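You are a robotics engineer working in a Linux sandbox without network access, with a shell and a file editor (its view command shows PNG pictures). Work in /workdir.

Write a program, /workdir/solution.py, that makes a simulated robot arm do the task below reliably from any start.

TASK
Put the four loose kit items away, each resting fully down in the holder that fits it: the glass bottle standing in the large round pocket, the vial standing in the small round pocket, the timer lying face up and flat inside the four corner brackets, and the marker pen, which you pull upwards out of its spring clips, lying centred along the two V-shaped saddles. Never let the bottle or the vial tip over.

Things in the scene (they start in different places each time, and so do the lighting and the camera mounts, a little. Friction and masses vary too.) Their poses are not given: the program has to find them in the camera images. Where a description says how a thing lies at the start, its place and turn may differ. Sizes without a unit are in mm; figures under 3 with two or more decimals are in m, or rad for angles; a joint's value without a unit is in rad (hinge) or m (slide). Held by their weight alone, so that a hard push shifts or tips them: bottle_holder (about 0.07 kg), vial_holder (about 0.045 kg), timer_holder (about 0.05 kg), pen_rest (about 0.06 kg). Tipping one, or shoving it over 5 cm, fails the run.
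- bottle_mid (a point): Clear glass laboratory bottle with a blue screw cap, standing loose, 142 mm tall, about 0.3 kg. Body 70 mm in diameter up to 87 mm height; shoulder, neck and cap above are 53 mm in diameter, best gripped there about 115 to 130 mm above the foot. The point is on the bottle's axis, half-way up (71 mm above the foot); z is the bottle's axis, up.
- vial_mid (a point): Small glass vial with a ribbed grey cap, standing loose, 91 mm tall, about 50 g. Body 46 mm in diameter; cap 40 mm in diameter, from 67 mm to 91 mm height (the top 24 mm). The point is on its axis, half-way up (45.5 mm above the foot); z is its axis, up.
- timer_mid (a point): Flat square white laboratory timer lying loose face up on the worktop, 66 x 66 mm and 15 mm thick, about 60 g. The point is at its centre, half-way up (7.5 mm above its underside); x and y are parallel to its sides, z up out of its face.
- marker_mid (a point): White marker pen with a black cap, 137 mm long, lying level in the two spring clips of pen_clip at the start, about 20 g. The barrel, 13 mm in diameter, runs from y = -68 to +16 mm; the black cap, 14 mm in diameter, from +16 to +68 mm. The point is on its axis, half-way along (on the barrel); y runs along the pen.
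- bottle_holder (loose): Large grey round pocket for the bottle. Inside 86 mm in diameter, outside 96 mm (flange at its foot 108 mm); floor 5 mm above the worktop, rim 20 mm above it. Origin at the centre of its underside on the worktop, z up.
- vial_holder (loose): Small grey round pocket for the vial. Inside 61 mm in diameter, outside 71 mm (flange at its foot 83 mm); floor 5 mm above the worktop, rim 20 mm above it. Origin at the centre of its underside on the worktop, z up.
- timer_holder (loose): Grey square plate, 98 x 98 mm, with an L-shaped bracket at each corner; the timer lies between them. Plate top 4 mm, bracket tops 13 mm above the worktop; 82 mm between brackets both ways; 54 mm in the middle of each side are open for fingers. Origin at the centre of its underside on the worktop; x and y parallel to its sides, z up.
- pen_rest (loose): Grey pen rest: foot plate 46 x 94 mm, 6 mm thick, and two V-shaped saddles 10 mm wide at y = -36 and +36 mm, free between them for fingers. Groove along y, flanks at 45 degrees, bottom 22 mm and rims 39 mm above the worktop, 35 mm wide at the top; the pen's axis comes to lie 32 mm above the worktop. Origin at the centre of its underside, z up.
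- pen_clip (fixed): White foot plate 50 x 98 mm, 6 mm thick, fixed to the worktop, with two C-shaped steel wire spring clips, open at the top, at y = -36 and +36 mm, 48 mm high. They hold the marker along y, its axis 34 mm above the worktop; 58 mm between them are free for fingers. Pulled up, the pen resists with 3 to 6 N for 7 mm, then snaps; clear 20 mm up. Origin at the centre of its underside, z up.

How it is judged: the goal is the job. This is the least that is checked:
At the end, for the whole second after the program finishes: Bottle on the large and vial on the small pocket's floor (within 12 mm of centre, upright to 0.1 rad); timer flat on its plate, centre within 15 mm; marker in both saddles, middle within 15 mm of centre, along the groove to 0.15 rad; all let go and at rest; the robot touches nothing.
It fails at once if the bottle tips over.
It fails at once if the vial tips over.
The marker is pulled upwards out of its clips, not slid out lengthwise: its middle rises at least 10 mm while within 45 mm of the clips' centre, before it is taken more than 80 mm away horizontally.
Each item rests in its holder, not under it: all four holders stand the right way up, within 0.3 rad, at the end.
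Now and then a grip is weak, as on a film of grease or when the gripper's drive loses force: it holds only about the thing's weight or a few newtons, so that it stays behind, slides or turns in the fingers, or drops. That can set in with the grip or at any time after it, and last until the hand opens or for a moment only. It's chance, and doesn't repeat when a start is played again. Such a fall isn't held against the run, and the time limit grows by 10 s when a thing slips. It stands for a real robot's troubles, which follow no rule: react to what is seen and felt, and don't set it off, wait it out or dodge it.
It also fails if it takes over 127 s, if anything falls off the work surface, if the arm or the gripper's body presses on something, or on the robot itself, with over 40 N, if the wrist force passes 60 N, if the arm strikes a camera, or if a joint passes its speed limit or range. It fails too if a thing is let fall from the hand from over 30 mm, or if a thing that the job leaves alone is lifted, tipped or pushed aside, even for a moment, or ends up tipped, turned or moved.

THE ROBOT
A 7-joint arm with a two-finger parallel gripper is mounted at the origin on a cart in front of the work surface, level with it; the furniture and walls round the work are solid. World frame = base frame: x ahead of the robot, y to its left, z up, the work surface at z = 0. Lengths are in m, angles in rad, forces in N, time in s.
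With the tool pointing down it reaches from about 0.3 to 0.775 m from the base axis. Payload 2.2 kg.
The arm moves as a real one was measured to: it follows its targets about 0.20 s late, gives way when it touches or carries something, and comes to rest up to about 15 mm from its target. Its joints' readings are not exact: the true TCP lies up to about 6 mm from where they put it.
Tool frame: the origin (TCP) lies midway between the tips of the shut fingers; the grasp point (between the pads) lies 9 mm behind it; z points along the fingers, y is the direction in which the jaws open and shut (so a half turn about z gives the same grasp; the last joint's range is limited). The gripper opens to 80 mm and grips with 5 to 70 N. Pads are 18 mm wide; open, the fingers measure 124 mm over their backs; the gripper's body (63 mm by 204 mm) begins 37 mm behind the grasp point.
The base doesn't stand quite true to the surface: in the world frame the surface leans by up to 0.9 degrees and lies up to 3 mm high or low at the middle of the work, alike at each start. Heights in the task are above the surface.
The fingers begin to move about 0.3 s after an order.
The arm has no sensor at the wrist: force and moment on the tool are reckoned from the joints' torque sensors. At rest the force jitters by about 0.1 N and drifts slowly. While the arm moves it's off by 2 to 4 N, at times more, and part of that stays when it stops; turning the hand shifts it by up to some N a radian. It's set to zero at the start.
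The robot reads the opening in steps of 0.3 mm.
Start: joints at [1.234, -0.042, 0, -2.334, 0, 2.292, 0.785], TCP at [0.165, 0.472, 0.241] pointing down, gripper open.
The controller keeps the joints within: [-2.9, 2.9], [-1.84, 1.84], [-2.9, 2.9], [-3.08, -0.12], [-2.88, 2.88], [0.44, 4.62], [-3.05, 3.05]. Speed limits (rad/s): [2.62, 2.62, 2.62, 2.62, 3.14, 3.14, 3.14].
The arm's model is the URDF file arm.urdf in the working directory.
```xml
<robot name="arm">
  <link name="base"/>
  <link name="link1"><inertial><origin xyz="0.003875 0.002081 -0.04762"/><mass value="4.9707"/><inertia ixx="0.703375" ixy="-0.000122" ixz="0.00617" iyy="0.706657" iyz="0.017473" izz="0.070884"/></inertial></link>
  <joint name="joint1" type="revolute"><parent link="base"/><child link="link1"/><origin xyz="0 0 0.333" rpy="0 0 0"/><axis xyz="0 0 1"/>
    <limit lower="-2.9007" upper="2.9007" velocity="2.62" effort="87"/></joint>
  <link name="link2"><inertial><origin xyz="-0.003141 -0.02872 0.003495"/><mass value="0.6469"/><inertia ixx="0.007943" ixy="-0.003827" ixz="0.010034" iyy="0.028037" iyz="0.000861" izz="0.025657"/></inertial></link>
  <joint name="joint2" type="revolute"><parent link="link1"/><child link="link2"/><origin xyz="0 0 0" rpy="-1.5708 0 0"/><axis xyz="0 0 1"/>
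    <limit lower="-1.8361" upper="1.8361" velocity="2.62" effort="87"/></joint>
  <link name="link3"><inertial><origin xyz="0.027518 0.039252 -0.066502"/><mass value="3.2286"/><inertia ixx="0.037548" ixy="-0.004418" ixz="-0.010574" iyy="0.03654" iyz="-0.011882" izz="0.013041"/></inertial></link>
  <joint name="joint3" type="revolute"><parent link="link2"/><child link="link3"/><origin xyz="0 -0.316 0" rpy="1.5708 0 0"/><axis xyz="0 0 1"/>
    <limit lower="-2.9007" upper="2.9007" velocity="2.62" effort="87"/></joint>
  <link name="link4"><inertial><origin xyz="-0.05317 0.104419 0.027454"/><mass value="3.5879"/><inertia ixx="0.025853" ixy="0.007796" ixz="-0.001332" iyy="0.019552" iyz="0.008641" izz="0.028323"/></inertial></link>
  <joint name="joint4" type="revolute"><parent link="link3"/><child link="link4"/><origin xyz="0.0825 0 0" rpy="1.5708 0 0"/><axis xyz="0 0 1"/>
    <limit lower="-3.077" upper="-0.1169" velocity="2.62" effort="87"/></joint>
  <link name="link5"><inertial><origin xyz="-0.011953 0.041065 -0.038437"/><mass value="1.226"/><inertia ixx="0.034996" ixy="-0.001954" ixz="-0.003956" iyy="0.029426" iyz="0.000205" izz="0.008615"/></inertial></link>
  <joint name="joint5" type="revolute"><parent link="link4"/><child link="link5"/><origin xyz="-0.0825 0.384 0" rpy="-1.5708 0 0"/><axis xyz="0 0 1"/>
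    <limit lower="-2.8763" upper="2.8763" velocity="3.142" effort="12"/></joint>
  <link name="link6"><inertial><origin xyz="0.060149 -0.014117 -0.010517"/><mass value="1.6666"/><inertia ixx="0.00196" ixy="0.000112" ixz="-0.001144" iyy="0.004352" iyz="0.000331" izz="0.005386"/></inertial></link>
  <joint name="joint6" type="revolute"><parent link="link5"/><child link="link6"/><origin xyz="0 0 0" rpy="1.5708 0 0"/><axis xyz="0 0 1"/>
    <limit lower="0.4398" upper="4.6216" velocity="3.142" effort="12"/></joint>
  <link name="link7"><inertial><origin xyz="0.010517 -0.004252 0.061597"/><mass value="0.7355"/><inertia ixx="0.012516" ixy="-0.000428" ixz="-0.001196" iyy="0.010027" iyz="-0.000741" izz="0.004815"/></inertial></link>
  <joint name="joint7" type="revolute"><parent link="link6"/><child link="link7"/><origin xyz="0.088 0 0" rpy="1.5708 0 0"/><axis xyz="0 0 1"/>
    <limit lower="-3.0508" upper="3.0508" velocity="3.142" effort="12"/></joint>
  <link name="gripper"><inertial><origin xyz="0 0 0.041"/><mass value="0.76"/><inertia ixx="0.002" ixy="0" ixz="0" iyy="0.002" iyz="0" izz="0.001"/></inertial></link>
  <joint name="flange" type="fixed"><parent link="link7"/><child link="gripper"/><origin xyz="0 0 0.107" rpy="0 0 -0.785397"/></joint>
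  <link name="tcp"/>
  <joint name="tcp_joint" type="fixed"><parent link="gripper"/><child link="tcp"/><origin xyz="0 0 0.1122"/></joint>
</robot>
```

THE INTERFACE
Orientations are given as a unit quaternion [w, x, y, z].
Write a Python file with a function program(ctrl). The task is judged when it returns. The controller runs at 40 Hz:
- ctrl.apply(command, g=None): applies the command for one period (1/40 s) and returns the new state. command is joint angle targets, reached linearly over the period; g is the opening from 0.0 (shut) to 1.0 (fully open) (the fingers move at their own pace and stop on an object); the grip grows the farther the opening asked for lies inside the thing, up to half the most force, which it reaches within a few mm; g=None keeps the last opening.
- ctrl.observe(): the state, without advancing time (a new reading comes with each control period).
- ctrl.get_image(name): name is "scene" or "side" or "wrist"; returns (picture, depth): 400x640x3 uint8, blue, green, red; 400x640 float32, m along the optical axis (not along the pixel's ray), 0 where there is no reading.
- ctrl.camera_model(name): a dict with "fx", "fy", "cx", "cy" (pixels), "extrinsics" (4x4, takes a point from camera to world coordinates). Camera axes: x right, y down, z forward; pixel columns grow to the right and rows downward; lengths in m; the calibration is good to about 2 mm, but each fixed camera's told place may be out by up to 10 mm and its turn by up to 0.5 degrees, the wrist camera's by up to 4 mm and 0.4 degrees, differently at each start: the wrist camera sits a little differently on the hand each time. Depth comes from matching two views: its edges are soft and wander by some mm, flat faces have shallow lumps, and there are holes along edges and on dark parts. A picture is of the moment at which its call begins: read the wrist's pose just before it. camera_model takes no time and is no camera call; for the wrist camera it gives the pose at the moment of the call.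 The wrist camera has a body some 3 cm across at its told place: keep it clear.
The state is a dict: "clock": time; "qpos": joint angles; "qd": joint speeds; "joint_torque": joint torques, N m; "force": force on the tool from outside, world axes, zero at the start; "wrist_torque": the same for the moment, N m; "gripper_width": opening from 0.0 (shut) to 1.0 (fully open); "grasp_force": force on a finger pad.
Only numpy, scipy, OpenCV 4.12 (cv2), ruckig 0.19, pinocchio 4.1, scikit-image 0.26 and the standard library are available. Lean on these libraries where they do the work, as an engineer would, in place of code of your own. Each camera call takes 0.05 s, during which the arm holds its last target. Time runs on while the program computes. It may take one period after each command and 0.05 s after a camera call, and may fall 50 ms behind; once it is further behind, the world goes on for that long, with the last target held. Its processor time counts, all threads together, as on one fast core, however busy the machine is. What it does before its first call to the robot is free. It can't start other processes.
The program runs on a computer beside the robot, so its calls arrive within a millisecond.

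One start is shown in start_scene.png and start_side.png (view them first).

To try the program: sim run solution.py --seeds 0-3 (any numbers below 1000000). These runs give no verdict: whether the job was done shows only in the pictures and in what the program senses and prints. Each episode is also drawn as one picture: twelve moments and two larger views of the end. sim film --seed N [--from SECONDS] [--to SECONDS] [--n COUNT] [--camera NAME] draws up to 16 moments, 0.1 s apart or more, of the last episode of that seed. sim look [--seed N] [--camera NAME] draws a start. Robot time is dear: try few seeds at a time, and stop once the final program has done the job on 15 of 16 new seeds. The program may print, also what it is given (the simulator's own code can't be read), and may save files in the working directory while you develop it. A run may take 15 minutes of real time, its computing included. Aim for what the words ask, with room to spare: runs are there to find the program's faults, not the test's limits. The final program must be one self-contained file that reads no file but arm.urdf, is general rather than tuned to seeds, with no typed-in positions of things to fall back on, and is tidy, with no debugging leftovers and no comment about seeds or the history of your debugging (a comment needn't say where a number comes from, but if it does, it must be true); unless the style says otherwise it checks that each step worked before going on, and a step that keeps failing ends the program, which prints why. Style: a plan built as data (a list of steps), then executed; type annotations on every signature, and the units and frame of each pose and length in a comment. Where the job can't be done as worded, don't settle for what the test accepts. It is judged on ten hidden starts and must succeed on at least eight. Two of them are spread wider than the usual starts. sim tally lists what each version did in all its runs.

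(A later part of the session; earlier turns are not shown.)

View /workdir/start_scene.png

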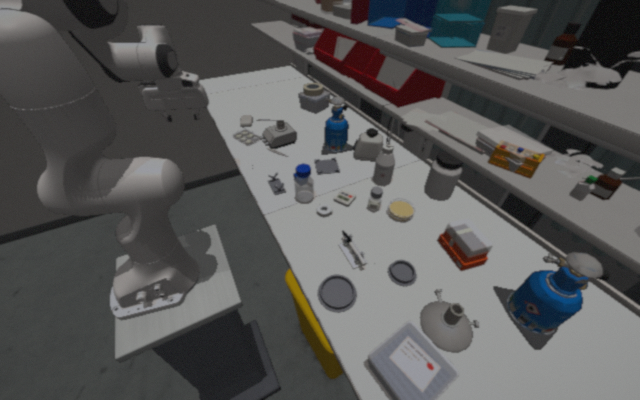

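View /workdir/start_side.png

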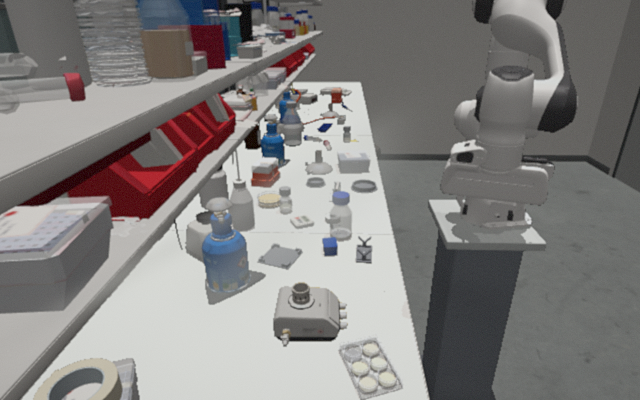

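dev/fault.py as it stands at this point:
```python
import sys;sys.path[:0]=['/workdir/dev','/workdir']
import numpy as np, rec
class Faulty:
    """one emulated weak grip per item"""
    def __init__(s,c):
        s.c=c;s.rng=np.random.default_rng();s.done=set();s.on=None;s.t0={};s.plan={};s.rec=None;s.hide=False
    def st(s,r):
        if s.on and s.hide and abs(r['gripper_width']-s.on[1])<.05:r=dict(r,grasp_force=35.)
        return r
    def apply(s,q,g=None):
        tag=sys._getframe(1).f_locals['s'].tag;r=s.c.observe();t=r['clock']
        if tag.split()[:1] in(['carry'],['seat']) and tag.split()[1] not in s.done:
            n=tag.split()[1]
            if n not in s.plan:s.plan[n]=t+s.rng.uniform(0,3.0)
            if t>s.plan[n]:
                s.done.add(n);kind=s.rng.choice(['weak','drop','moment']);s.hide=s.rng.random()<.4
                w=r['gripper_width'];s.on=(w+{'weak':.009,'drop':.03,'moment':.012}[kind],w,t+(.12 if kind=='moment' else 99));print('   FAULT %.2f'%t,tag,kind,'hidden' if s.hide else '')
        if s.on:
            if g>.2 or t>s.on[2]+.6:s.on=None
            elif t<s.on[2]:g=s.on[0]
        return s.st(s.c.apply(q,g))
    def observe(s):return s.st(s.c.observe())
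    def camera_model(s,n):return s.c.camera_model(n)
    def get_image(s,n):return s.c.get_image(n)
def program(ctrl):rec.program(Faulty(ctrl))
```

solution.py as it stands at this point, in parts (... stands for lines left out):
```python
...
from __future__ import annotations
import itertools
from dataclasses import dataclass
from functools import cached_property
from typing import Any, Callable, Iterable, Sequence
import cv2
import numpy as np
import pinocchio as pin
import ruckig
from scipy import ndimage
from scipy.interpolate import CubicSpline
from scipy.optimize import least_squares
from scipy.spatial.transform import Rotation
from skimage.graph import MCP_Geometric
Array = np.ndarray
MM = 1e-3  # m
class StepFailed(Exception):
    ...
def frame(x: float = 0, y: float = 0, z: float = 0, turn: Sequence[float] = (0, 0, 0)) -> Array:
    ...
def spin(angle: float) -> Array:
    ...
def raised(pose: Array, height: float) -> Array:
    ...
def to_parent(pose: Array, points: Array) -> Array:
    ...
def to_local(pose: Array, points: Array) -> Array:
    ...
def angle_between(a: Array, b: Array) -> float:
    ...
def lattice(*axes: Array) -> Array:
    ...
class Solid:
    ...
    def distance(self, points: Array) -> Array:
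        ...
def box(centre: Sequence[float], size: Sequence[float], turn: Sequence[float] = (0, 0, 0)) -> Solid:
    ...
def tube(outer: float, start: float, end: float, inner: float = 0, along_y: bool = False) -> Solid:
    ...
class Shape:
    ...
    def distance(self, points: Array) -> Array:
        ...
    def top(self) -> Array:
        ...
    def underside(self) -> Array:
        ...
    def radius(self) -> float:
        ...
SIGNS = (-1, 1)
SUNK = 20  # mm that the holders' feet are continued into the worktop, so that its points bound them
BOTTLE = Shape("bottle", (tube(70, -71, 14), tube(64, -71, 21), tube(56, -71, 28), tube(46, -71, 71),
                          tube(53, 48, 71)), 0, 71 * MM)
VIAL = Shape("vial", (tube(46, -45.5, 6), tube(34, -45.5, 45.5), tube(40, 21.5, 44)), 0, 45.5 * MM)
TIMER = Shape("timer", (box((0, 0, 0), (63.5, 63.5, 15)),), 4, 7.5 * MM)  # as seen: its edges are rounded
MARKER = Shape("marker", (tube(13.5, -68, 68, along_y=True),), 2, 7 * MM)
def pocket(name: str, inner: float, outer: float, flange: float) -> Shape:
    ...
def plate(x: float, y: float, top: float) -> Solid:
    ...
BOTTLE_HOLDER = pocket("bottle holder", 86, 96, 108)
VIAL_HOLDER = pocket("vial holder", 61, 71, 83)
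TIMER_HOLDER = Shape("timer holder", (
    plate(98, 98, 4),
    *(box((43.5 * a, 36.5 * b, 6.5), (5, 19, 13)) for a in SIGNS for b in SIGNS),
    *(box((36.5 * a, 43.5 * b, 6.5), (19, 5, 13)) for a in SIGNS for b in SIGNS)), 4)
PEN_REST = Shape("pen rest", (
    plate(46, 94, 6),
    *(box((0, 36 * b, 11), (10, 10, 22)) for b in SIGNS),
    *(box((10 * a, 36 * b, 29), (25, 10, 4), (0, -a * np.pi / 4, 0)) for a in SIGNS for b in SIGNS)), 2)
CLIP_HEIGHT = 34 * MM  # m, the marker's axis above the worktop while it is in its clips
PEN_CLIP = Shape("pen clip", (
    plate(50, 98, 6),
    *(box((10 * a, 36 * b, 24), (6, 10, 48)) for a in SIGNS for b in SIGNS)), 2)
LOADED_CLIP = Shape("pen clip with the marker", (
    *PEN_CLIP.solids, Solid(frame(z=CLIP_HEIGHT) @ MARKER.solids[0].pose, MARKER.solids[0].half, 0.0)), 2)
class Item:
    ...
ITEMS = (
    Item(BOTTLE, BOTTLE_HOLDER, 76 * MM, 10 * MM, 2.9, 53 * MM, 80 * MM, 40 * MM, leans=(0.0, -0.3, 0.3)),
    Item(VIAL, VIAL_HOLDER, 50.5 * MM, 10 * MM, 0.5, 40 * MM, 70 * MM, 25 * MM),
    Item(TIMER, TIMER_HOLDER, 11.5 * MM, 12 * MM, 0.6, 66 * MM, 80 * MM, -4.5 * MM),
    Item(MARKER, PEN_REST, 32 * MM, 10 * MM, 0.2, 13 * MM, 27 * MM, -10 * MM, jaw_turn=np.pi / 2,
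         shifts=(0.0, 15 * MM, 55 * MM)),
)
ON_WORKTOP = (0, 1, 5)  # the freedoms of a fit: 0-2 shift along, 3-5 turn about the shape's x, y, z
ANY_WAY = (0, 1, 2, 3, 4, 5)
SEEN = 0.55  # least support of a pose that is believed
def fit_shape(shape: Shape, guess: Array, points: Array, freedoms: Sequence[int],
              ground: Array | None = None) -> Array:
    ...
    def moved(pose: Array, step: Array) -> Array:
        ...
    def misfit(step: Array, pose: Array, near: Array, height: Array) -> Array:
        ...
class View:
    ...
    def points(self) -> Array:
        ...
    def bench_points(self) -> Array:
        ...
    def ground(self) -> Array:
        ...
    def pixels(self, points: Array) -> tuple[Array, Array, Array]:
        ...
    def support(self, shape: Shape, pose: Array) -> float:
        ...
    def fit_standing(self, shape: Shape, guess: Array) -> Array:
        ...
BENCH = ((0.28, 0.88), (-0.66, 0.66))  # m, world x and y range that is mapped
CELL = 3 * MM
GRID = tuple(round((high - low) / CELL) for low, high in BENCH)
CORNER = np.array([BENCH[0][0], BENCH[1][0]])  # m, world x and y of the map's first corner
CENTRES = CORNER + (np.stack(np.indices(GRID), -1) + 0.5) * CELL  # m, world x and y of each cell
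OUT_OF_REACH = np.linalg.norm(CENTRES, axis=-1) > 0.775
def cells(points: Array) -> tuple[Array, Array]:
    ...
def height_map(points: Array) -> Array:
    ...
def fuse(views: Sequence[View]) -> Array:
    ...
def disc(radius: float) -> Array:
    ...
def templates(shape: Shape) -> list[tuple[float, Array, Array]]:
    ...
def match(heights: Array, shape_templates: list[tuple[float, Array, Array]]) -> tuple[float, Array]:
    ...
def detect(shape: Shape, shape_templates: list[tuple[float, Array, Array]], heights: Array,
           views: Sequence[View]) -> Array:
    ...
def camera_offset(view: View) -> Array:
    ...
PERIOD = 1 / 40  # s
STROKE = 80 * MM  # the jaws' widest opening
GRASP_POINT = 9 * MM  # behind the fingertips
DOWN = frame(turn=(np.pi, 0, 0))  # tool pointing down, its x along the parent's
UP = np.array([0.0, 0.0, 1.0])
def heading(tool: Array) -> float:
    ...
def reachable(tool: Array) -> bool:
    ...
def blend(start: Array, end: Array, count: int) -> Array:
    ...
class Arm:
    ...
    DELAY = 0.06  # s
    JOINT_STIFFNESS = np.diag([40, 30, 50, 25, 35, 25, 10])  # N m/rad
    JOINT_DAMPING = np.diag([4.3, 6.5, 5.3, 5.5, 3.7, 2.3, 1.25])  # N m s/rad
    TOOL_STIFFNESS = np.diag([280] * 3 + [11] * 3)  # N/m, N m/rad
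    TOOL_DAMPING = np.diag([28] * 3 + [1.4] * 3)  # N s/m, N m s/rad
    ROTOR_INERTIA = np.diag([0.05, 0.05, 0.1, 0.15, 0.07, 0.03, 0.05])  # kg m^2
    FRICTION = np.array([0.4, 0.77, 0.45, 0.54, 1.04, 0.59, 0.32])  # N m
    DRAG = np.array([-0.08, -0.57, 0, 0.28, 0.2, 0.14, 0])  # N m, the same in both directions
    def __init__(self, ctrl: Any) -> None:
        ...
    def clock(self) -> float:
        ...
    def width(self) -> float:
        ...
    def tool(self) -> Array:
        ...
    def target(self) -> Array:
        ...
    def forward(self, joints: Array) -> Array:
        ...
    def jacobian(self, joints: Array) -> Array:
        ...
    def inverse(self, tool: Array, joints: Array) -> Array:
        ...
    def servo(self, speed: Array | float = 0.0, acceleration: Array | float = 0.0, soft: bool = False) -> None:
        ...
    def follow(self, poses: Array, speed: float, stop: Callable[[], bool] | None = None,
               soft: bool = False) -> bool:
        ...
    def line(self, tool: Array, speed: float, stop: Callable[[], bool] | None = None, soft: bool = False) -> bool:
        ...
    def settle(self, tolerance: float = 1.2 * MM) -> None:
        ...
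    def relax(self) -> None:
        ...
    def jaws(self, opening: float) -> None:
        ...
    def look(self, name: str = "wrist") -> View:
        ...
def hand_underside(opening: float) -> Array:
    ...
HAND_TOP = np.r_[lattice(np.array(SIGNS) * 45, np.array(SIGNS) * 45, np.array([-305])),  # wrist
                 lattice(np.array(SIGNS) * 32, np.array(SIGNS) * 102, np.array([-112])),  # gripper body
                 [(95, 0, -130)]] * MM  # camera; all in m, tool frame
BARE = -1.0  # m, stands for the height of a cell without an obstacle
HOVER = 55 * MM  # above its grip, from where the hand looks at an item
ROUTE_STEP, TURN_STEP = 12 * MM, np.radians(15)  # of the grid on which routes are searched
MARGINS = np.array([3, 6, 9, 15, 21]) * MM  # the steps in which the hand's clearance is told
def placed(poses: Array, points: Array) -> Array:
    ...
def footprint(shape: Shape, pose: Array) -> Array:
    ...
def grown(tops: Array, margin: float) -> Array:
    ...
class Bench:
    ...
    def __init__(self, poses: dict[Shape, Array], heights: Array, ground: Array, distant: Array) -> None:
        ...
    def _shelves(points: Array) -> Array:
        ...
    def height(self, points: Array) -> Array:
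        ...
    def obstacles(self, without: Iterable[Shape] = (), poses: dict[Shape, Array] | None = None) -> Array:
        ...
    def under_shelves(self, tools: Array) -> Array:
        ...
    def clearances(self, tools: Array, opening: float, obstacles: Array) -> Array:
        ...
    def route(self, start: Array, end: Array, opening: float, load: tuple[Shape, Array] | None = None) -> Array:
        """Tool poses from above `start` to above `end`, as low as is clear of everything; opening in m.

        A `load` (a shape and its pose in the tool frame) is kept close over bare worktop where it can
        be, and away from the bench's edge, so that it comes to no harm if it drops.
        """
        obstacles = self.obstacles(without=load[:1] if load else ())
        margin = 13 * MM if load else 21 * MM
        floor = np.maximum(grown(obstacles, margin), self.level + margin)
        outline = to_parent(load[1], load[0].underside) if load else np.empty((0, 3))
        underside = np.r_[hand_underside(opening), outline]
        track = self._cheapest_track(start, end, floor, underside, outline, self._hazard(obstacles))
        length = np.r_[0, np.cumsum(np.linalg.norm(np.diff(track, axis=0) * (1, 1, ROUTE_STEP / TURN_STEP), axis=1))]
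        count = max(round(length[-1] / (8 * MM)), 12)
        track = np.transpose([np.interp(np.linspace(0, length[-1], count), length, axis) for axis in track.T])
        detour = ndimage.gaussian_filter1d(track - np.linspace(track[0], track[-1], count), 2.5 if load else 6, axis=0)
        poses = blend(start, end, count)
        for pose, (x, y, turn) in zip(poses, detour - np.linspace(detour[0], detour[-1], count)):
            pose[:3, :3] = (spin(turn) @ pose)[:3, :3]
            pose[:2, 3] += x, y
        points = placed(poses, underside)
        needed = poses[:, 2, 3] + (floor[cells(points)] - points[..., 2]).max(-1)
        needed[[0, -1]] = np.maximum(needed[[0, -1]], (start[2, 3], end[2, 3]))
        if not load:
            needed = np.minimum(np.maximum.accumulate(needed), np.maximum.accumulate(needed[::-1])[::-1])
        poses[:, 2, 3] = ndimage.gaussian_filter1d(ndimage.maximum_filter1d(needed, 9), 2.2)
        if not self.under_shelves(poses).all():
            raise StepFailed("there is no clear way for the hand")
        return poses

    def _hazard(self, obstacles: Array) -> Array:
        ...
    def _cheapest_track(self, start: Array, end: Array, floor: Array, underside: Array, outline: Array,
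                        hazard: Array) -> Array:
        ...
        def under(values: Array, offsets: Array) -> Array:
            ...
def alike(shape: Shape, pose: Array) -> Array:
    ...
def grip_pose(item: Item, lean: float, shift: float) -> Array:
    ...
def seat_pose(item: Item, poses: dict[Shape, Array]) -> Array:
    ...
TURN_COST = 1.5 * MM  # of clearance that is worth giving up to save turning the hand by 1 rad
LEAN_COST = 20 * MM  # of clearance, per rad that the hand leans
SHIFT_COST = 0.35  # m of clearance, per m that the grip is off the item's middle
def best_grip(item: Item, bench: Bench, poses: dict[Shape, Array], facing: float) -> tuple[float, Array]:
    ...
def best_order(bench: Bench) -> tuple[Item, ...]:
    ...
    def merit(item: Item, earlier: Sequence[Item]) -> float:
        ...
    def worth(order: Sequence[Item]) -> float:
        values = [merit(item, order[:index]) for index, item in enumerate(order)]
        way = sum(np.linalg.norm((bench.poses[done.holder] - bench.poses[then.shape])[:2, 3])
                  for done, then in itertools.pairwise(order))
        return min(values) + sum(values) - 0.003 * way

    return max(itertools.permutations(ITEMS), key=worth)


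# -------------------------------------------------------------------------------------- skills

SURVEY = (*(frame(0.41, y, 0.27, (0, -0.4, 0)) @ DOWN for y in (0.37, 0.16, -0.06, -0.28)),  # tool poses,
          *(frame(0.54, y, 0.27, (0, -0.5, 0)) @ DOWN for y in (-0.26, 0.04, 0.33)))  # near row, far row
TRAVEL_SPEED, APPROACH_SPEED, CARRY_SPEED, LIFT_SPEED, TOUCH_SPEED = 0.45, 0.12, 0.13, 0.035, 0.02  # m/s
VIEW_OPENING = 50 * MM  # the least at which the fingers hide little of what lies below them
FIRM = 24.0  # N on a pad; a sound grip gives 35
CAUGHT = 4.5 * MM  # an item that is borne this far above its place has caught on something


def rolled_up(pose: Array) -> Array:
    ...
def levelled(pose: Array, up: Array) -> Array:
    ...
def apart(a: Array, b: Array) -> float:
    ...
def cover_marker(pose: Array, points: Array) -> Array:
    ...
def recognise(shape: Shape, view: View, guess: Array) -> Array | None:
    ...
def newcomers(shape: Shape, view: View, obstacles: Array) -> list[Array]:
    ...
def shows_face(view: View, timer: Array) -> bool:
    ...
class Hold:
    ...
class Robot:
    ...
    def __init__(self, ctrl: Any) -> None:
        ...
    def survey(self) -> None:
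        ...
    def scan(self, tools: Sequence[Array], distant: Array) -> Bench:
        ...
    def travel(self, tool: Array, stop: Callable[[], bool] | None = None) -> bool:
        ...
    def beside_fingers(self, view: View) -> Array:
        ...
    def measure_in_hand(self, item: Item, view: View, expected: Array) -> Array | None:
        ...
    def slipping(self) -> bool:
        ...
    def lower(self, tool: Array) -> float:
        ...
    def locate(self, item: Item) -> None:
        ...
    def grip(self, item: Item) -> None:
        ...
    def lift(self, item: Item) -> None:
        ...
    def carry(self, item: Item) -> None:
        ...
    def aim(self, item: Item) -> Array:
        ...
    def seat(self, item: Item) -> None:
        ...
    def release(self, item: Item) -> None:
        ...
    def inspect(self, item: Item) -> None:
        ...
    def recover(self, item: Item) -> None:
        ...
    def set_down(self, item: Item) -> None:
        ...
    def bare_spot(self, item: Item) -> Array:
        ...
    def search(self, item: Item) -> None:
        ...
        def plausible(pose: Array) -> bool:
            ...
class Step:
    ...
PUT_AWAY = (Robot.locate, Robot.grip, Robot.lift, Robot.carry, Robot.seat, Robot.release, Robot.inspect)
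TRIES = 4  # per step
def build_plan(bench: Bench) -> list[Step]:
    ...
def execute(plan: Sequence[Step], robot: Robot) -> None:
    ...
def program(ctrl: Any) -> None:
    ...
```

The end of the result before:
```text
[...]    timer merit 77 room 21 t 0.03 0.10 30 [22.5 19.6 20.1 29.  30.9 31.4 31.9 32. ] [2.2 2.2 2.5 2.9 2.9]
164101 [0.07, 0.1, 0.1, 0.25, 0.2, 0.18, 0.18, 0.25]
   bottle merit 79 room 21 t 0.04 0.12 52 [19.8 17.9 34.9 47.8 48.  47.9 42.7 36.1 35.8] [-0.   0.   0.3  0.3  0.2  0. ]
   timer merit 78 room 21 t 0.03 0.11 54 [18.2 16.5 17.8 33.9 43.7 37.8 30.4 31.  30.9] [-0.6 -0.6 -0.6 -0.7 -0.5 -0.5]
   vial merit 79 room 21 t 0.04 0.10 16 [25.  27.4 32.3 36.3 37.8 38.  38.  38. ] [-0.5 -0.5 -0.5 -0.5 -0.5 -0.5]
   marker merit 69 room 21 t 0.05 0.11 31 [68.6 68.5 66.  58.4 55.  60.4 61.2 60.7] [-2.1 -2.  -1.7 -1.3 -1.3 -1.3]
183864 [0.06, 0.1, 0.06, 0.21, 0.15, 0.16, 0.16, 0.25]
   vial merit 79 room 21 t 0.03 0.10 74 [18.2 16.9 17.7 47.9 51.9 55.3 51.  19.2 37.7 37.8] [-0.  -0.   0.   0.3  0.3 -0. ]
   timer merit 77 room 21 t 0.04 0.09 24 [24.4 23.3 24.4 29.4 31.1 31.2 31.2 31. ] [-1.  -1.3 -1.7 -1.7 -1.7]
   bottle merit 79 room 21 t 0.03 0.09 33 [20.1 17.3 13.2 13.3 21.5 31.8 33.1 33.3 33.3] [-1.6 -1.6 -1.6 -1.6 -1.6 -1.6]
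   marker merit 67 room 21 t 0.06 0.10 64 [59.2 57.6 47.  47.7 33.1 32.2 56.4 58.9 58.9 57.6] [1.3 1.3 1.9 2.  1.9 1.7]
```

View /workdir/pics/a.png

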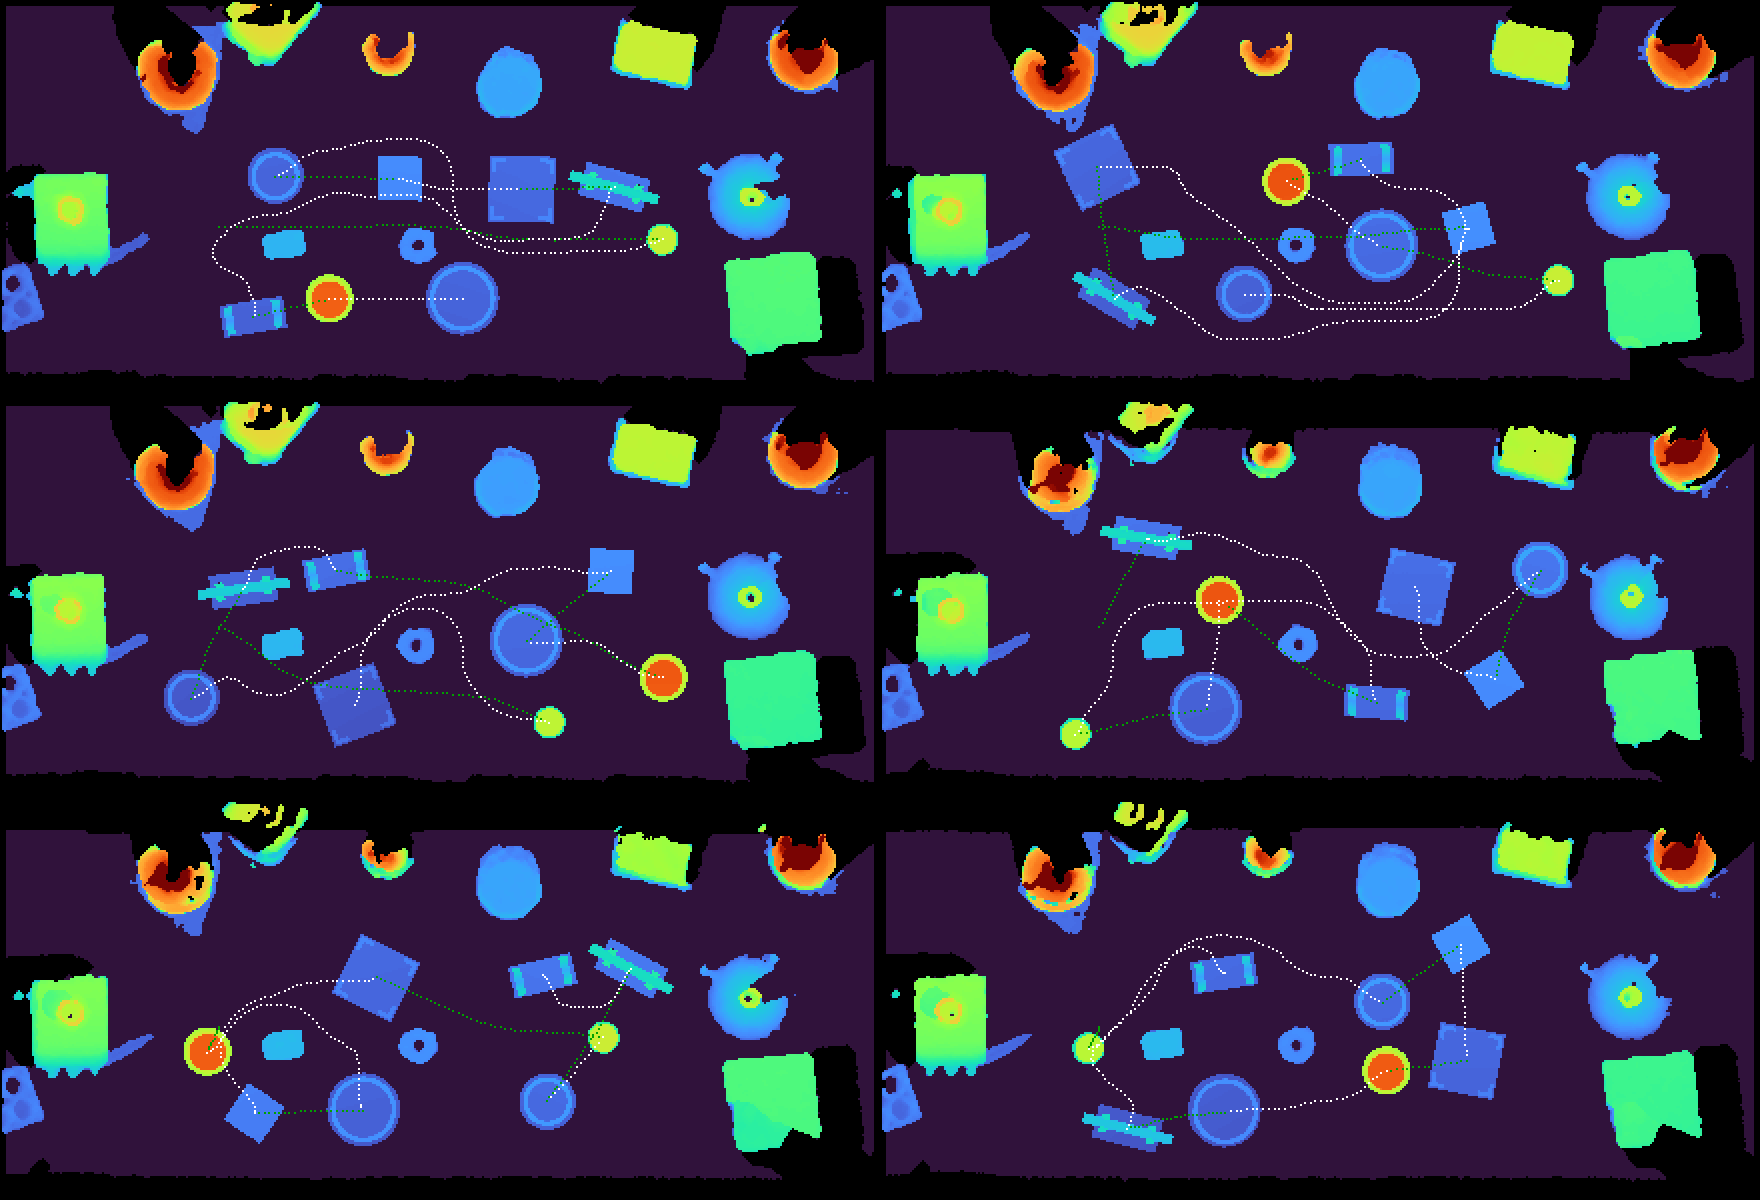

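```bash
cd /workdir; python3 - <<'E'
s=open('solution.py').read()
def R(a,b):
    global s
    assert s.count(a)==1,(a,s.count(a));s=s.replace(a,b)
R('''        margin = 13 * MM if load else 21 * MM
        floor = np.maximum(grown(obstacles, margin), self.level + margin)
''','''        margin = 14 * MM if load else 21 * MM
        tall = cv2.dilate(np.where(obstacles > self.level + 45 * MM, obstacles, np.float32(BARE)), disc(9 * MM))
        floor = np.maximum(grown(np.maximum(obstacles, tall), margin), self.level + margin)
''')
R('''self._cheapest_track(start, end, floor, underside, outline, self._hazard(obstacles))''','''self._cheapest_track(start, end, cv2.dilate(floor, disc(6 * MM)), underside, outline,
                                     self._hazard(obstacles))''')
R('0.45, 0.12, 0.13, 0.035','0.45, 0.12, 0.14, 0.035')
open('solution.py','w').write(s)
E
OMP_NUM_THREADS=1 python3 dev/t6.py 165446 165851 194485 166305 | cut -c1-120; sim run dev/fault.py --seeds 10-13
```

```text
165446 [0.13, 0.07, 0.08, 0.19, 0.16, 0.2, 0.12, 0.17]
   vial merit 79 room 21 t 0.04 0.11 96 [23.2 17.  16.6 24.2 30.6 18.4 31.7 34.3 29.  37.1] [ 0.  -0.2 -0.2 -0.2  0.   0
   timer merit 77 room 21 t 0.03 0.11 27 [22.3 21.4 20.2 24.8 30.9 32.3 32.4 32.4 32.4] [-0.   0.5  1.   1.4  1.5  1.5]
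   marker merit 71 room 21 t 0.03 0.12 116 [ 71.5  51.3  24.2  34.   21.   30.4 114.8 116.3  64.8 115.4] [1.3 1.5 0.9 1.
   bottle merit 79 room 21 t 0.03 0.10 25 [19.1 18.3 19.1 28.4 35.5 36.6 36.7 36.8 36.8] [1.8 1.8 1.8 1.8 1.8]
165851 [0.08, 0.11, 0.06, 0.17, 0.14, 0.16, 0.16, 0.17]
   timer merit 74 room 21 t 0.06 0.14 107 [23.5 19.7 37.5 37.9 35.6 36.7 28.  20.3 24.9 30.9] [1.8 2.6 3.  3.  2.3 3.2]
   marker merit 65 room 21 t 0.07 0.20 125 [ 65.4  64.6  38.   24.8  17.6  17.2  20.9  19.6  39.9 119.1] [ 1.   0.9  1.6
   bottle merit 79 room 21 t 0.03 0.12 24 [56.9 56.9 57.  57.  55.8 49.4 41.7 39.6] [-1.6 -1.6 -1.6 -1.6 -1.6]
   vial merit 79 room 21 t 0.03 0.09 70 [22.9 14.1 13.9 22.2 25.6 25.7 25.4 31.  35.8] [-1.6 -0.5 -0.1 -0.2 -1.1 -1.6]
194485 [0.09, 0.08, 0.07, 0.16, 0.14, 0.13, 0.15, 0.26]
   vial merit 79 room 21 t 0.04 0.11 92 [19.9 12.8 14.1 24.3 33.2 16.4 45.3 44.1 30.4 33.1] [ 0.  -0.3 -0.5 -0.5 -0.5 -0
   marker merit 70 room 21 t 0.04 0.08 24 [66.3 66.3 66.2 66.1 65.6 63.9 62.7 62.5] [-1.4 -1.4 -1.4 -1.4 -1.4]
   bottle merit 79 room 21 t 0.03 0.10 29 [21.  19.1 15.  16.3 27.7 36.6 37.9 38.  38.  38. ] [-1.3 -1.3 -1.3 -1.3 -1.3 
   timer merit 77 room 21 t 0.05 0.14 70 [23.1 15.9 15.7 15.8 17.  34.5 35.  34.7 29.4] [-0.1 -0.1  0.2  0.5  0.5  0.4]
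166305 [0.08, 0.12, 0.05, 0.36, 0.18, 0.18, 0.18, 0.17]
   marker merit 63 room 21 t 0.05 0.12 73 [ 71.5 102.1 119.2 119.1 118.6  38.6  21.1  32.4  58.1  59.1] [1.4 0.9 1.  1.1
   bottle merit 79 room 21 t 0.04 0.10 22 [22.4 25.7 33.1 36.4 36.7 36.7 36.4 36.2] [1.6 1.6 1.6 1.6 1.6 1.6]
   vial merit 79 room 21 t 0.03 0.13 120 [17.7 16.8 18.  18.  17.8 17.7 16.8 17.7 25.4 41.7] [1.6 1.6 1.6 1.6 1.3 1.6]
   timer merit 77 room 21 t 0.04 0.10 30 [22.5 20.4 23.7 30.9 32.  32.5 32.9 33.1] [2.2 2.2 2.5 2.8 2.9]
seed 10: ran (123.27 s, 7.1 s of it while the program computed)
  peaks (forces smoothed over 0.04 s; joint_speed as a share of its limit): {'wrist_N': 8.88, 'joint_speed': 0.57}
  printed:
       FAULT 19.02 carry timer drop 
     19.5 s: carry failed: the timer slips on the way
     36.2 s: the timer is in its holder, 0.2 mm off centre, -0.2 mm high, 0.002 rad askew
       FAULT 43.52 carry marker moment hidden
     44.3 s: carry failed: the marker slips on the way
     50.5 s: lift failed: the marker slips as it is lifted
     77.8 s: the marker is in its holder, 0.7 mm off centre, -1.0 mm high, 0.012 rad askew
       FAULT 83.23 carry bottle weak 
     83.7 s: carry failed: the bottle slips on the way
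     95.1 s: the bottle is in its holder, 0.8 mm off centre, 0.1 mm high, 0.004 rad askew
       FAULT 102.42 carry vial drop hidden
    103.2 s: carry failed: the vial slips on the way
    118.7 s: locate failed: the vial lies too steeply to be gripped
    119.0 s: locate failed: the vial lies too steeply to be gripped
    119.4 s: locate failed: the vial lies too steeply to be gripped
    119.8 s: locate failed: the vial lies too steeply to be gripped
    Stopped: locate failed 4 times: the vial lies too steeply to be gripped
    rec 165851 [-0.6 -2.3  2. ] locate 10.0 grip 14.8 lift 17.0 carry 17.7 recover 19.5 locate 21.0 grip 22.8 lift 25.0 carry 25.7 seat 32.0 release 34.8 inspect 36.0 locate 36.2 grip 38.6 lift 41.9 carry 43.0 recover 44.3 locate 46.4 grip 47.4 lift 50.3 recover 50.5 locate 52.5 grip 53.6 lift 56.6 carry 57.8 seat 71.4 release 75.9 inspect 77.7 locate 77.8 grip 79.8 lift 82.3 carry 83.0 recover 83.7 locate 85.6 grip 86.6 lift 89.0 carry 89.7 seat 91.7 release 93.6 inspect 95.0 locate 95.1 grip 96.8 lift 99.1 carry 99.8 recover 103.2 locate 118.7 recover 118.7 locate 119.0 recover 119.0 locate 119.4 recover 119.4 locate 119.8 recover 119.8
seed 11: ran (81.16 s, 2.98 s of it while the program computed)
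  peaks (forces smoothed over 0.04 s; joint_speed as a share of its limit): {'wrist_N': 12.25, 'joint_speed': 0.55}
  printed:
       FAULT 21.89 carry vial drop 
     22.4 s: carry failed: the vial slips on the way
     35.3 s: the vial is in its holder, 1.4 mm off centre, -0.2 mm high, 0.024 rad askew
       FAULT 42.74 seat timer moment 
     44.9 s: the timer is in its holder, 0.5 mm off centre, -0.2 mm high, 0.001 rad askew
       FAULT 52.44 carry marker weak hidden
     68.0 s: the marker is in its holder, 1.9 mm off centre, -1.1 mm high, 0.007 rad askew
       FAULT 76.60 seat bottle weak hidden
     79.0 s: the bottle is in its holder, 1.0 mm off centre, 0.2 mm high, 0.000 rad askew
    All four items are put away.
    rec 165446 [-1.2  0.8  0.7] locate 10.0 grip 16.0 lift 18.5 carry 19.1 recover 22.4 locate 24.0 grip 24.8 lift 27.4 carry 28.1 seat 31.2 release 33.8 inspect 35.2 locate 35.3 grip 36.7 lift 39.2 carry 39.9 seat 41.9 release 43.5 inspect 44.7 locate 44.9 grip 47.5 lift 50.5 carry 51.6 seat 62.1 release 66.1 inspect 67.9 locate 68.0 grip 70.0 lift 72.9 carry 73.6 seat 75.3 release 77.5 inspect 78.8
seed 12: ran (97.45 s, 4.25 s of it while the program computed)
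  peaks (forces smoothed over 0.04 s; joint_speed as a share of its limit): {'wrist_N': 10.54, 'joint_speed': 0.46}
  printed:
       FAULT 19.67 carry vial moment 
     20.1 s: carry failed: the vial slips on the way
     35.0 s: the vial is in its holder, 1.8 mm off centre, 0.4 mm high, 0.032 rad askew
       FAULT 41.62 carry marker moment 
     42.0 s: carry failed: the marker slips on the way
     53.9 s: the marker is in its holder, 0.3 mm off centre, -0.8 mm high, 0.007 rad askew
       FAULT 60.96 carry bottle moment 
     61.4 s: carry failed: the bottle slips on the way
     74.1 s: the bottle is in its holder, 1.0 mm off centre, 1.1 mm high, 0.003 rad askew
       FAULT 79.93 carry timer weak 
     80.4 s: carry failed: the timer slips on the way
     95.1 s: the timer is in its holder, 1.1 mm off centre, -0.1 mm high, 0.002 rad askew
    All four items are put away.
    rec 194485 [ 3.   0.1 -1.8] locate 10.0 grip 15.3 lift 17.6 carry 18.3 recover 20.1 locate 22.7 grip 23.7 lift 26.0 carry 26.7 seat 31.4 release 33.4 inspect 34.9 locate 35.0 grip 36.3 lift 39.2 carry 40.3 recover 42.0 locate 45.0 grip 45.7 lift 48.6 carry 49.7 seat 50.0 release 51.9 inspect 53.7 locate 53.9 grip 56.5 lift 59.2 carry 59.9 recover 61.4 locate 65.3 grip 66.1 lift 68.5 carry 69.2 seat 70.6 release 72.6 inspect 74.0 locate 74.1 grip 75.8 lift 78.5 carry 79.2 recover 80.4 locate 81.9 grip 82.7 lift 85.4 carry 86.1 seat 91.7 release 93.7 inspect 94.9
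seed 13: ran (101.97 s, 4.3 s of it while the program computed)
  peaks (forces smoothed over 0.04 s; joint_speed as a share of its limit): {'wrist_N': 7.18, 'joint_speed': 0.45}
  printed:
       FAULT 16.77 carry vial weak 
     17.2 s: carry failed: the vial slips on the way
     30.2 s: the vial is in its holder, 1.9 mm off centre, -0.3 mm high, 0.038 rad askew
       FAULT 38.77 carry timer drop 
     39.2 s: carry failed: the timer slips on the way
     50.3 s: the timer is in its holder, 1.9 mm off centre, -0.2 mm high, 0.001 rad askew
       FAULT 57.71 carry marker moment hidden
     58.3 s: carry failed: the marker slips on the way
     77.3 s: the marker is in its holder, 2.5 mm off centre, -1.2 mm high, 0.010 rad askew
       FAULT 85.38 seat bottle moment hidden
     86.1 s: seat failed: the bottle catches 6 mm above its seat
     99.5 s: the bottle is in its holder, 0.9 mm off centre, -0.0 mm high, 0.002 rad askew
    All four items are put away.
    rec 181586 [ 1.8  1.6 -2.1] locate 10.1 grip 12.6 lift 15.3 carry 16.0 recover 17.2 locate 20.0 grip 20.9 lift 23.3 carry 24.0 seat 26.7 release 28.7 inspect 30.1 locate 30.2 grip 34.6 lift 36.9 carry 37.6 recover 39.2 locate 40.6 grip 41.5 lift 43.7 carry 44.4 seat 47.1 release 48.9 inspect 50.1 locate 50.3 grip 51.5 lift 54.4 carry 55.6 recover 58.3 locate 60.4 grip 61.2 lift 64.2 carry 65.3 seat 73.3 release 75.4 inspect 77.2 locate 77.3 grip 79.0 lift 81.7 carry 82.4 seat 84.0 recover 86.1 locate 90.5 grip 91.5 lift 94.0 carry 94.8 seat 96.2 release 98.0 inspect 99.4
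seed 10 drawn, picture: /workdir/pics/film_21_10.png
seed 11 drawn, picture: /workdir/pics/film_21_11.png
seed 12 drawn, picture: /workdir/pics/film_21_12.png
seed 13 drawn, picture: /workdir/pics/film_21_13.png
4 run
```

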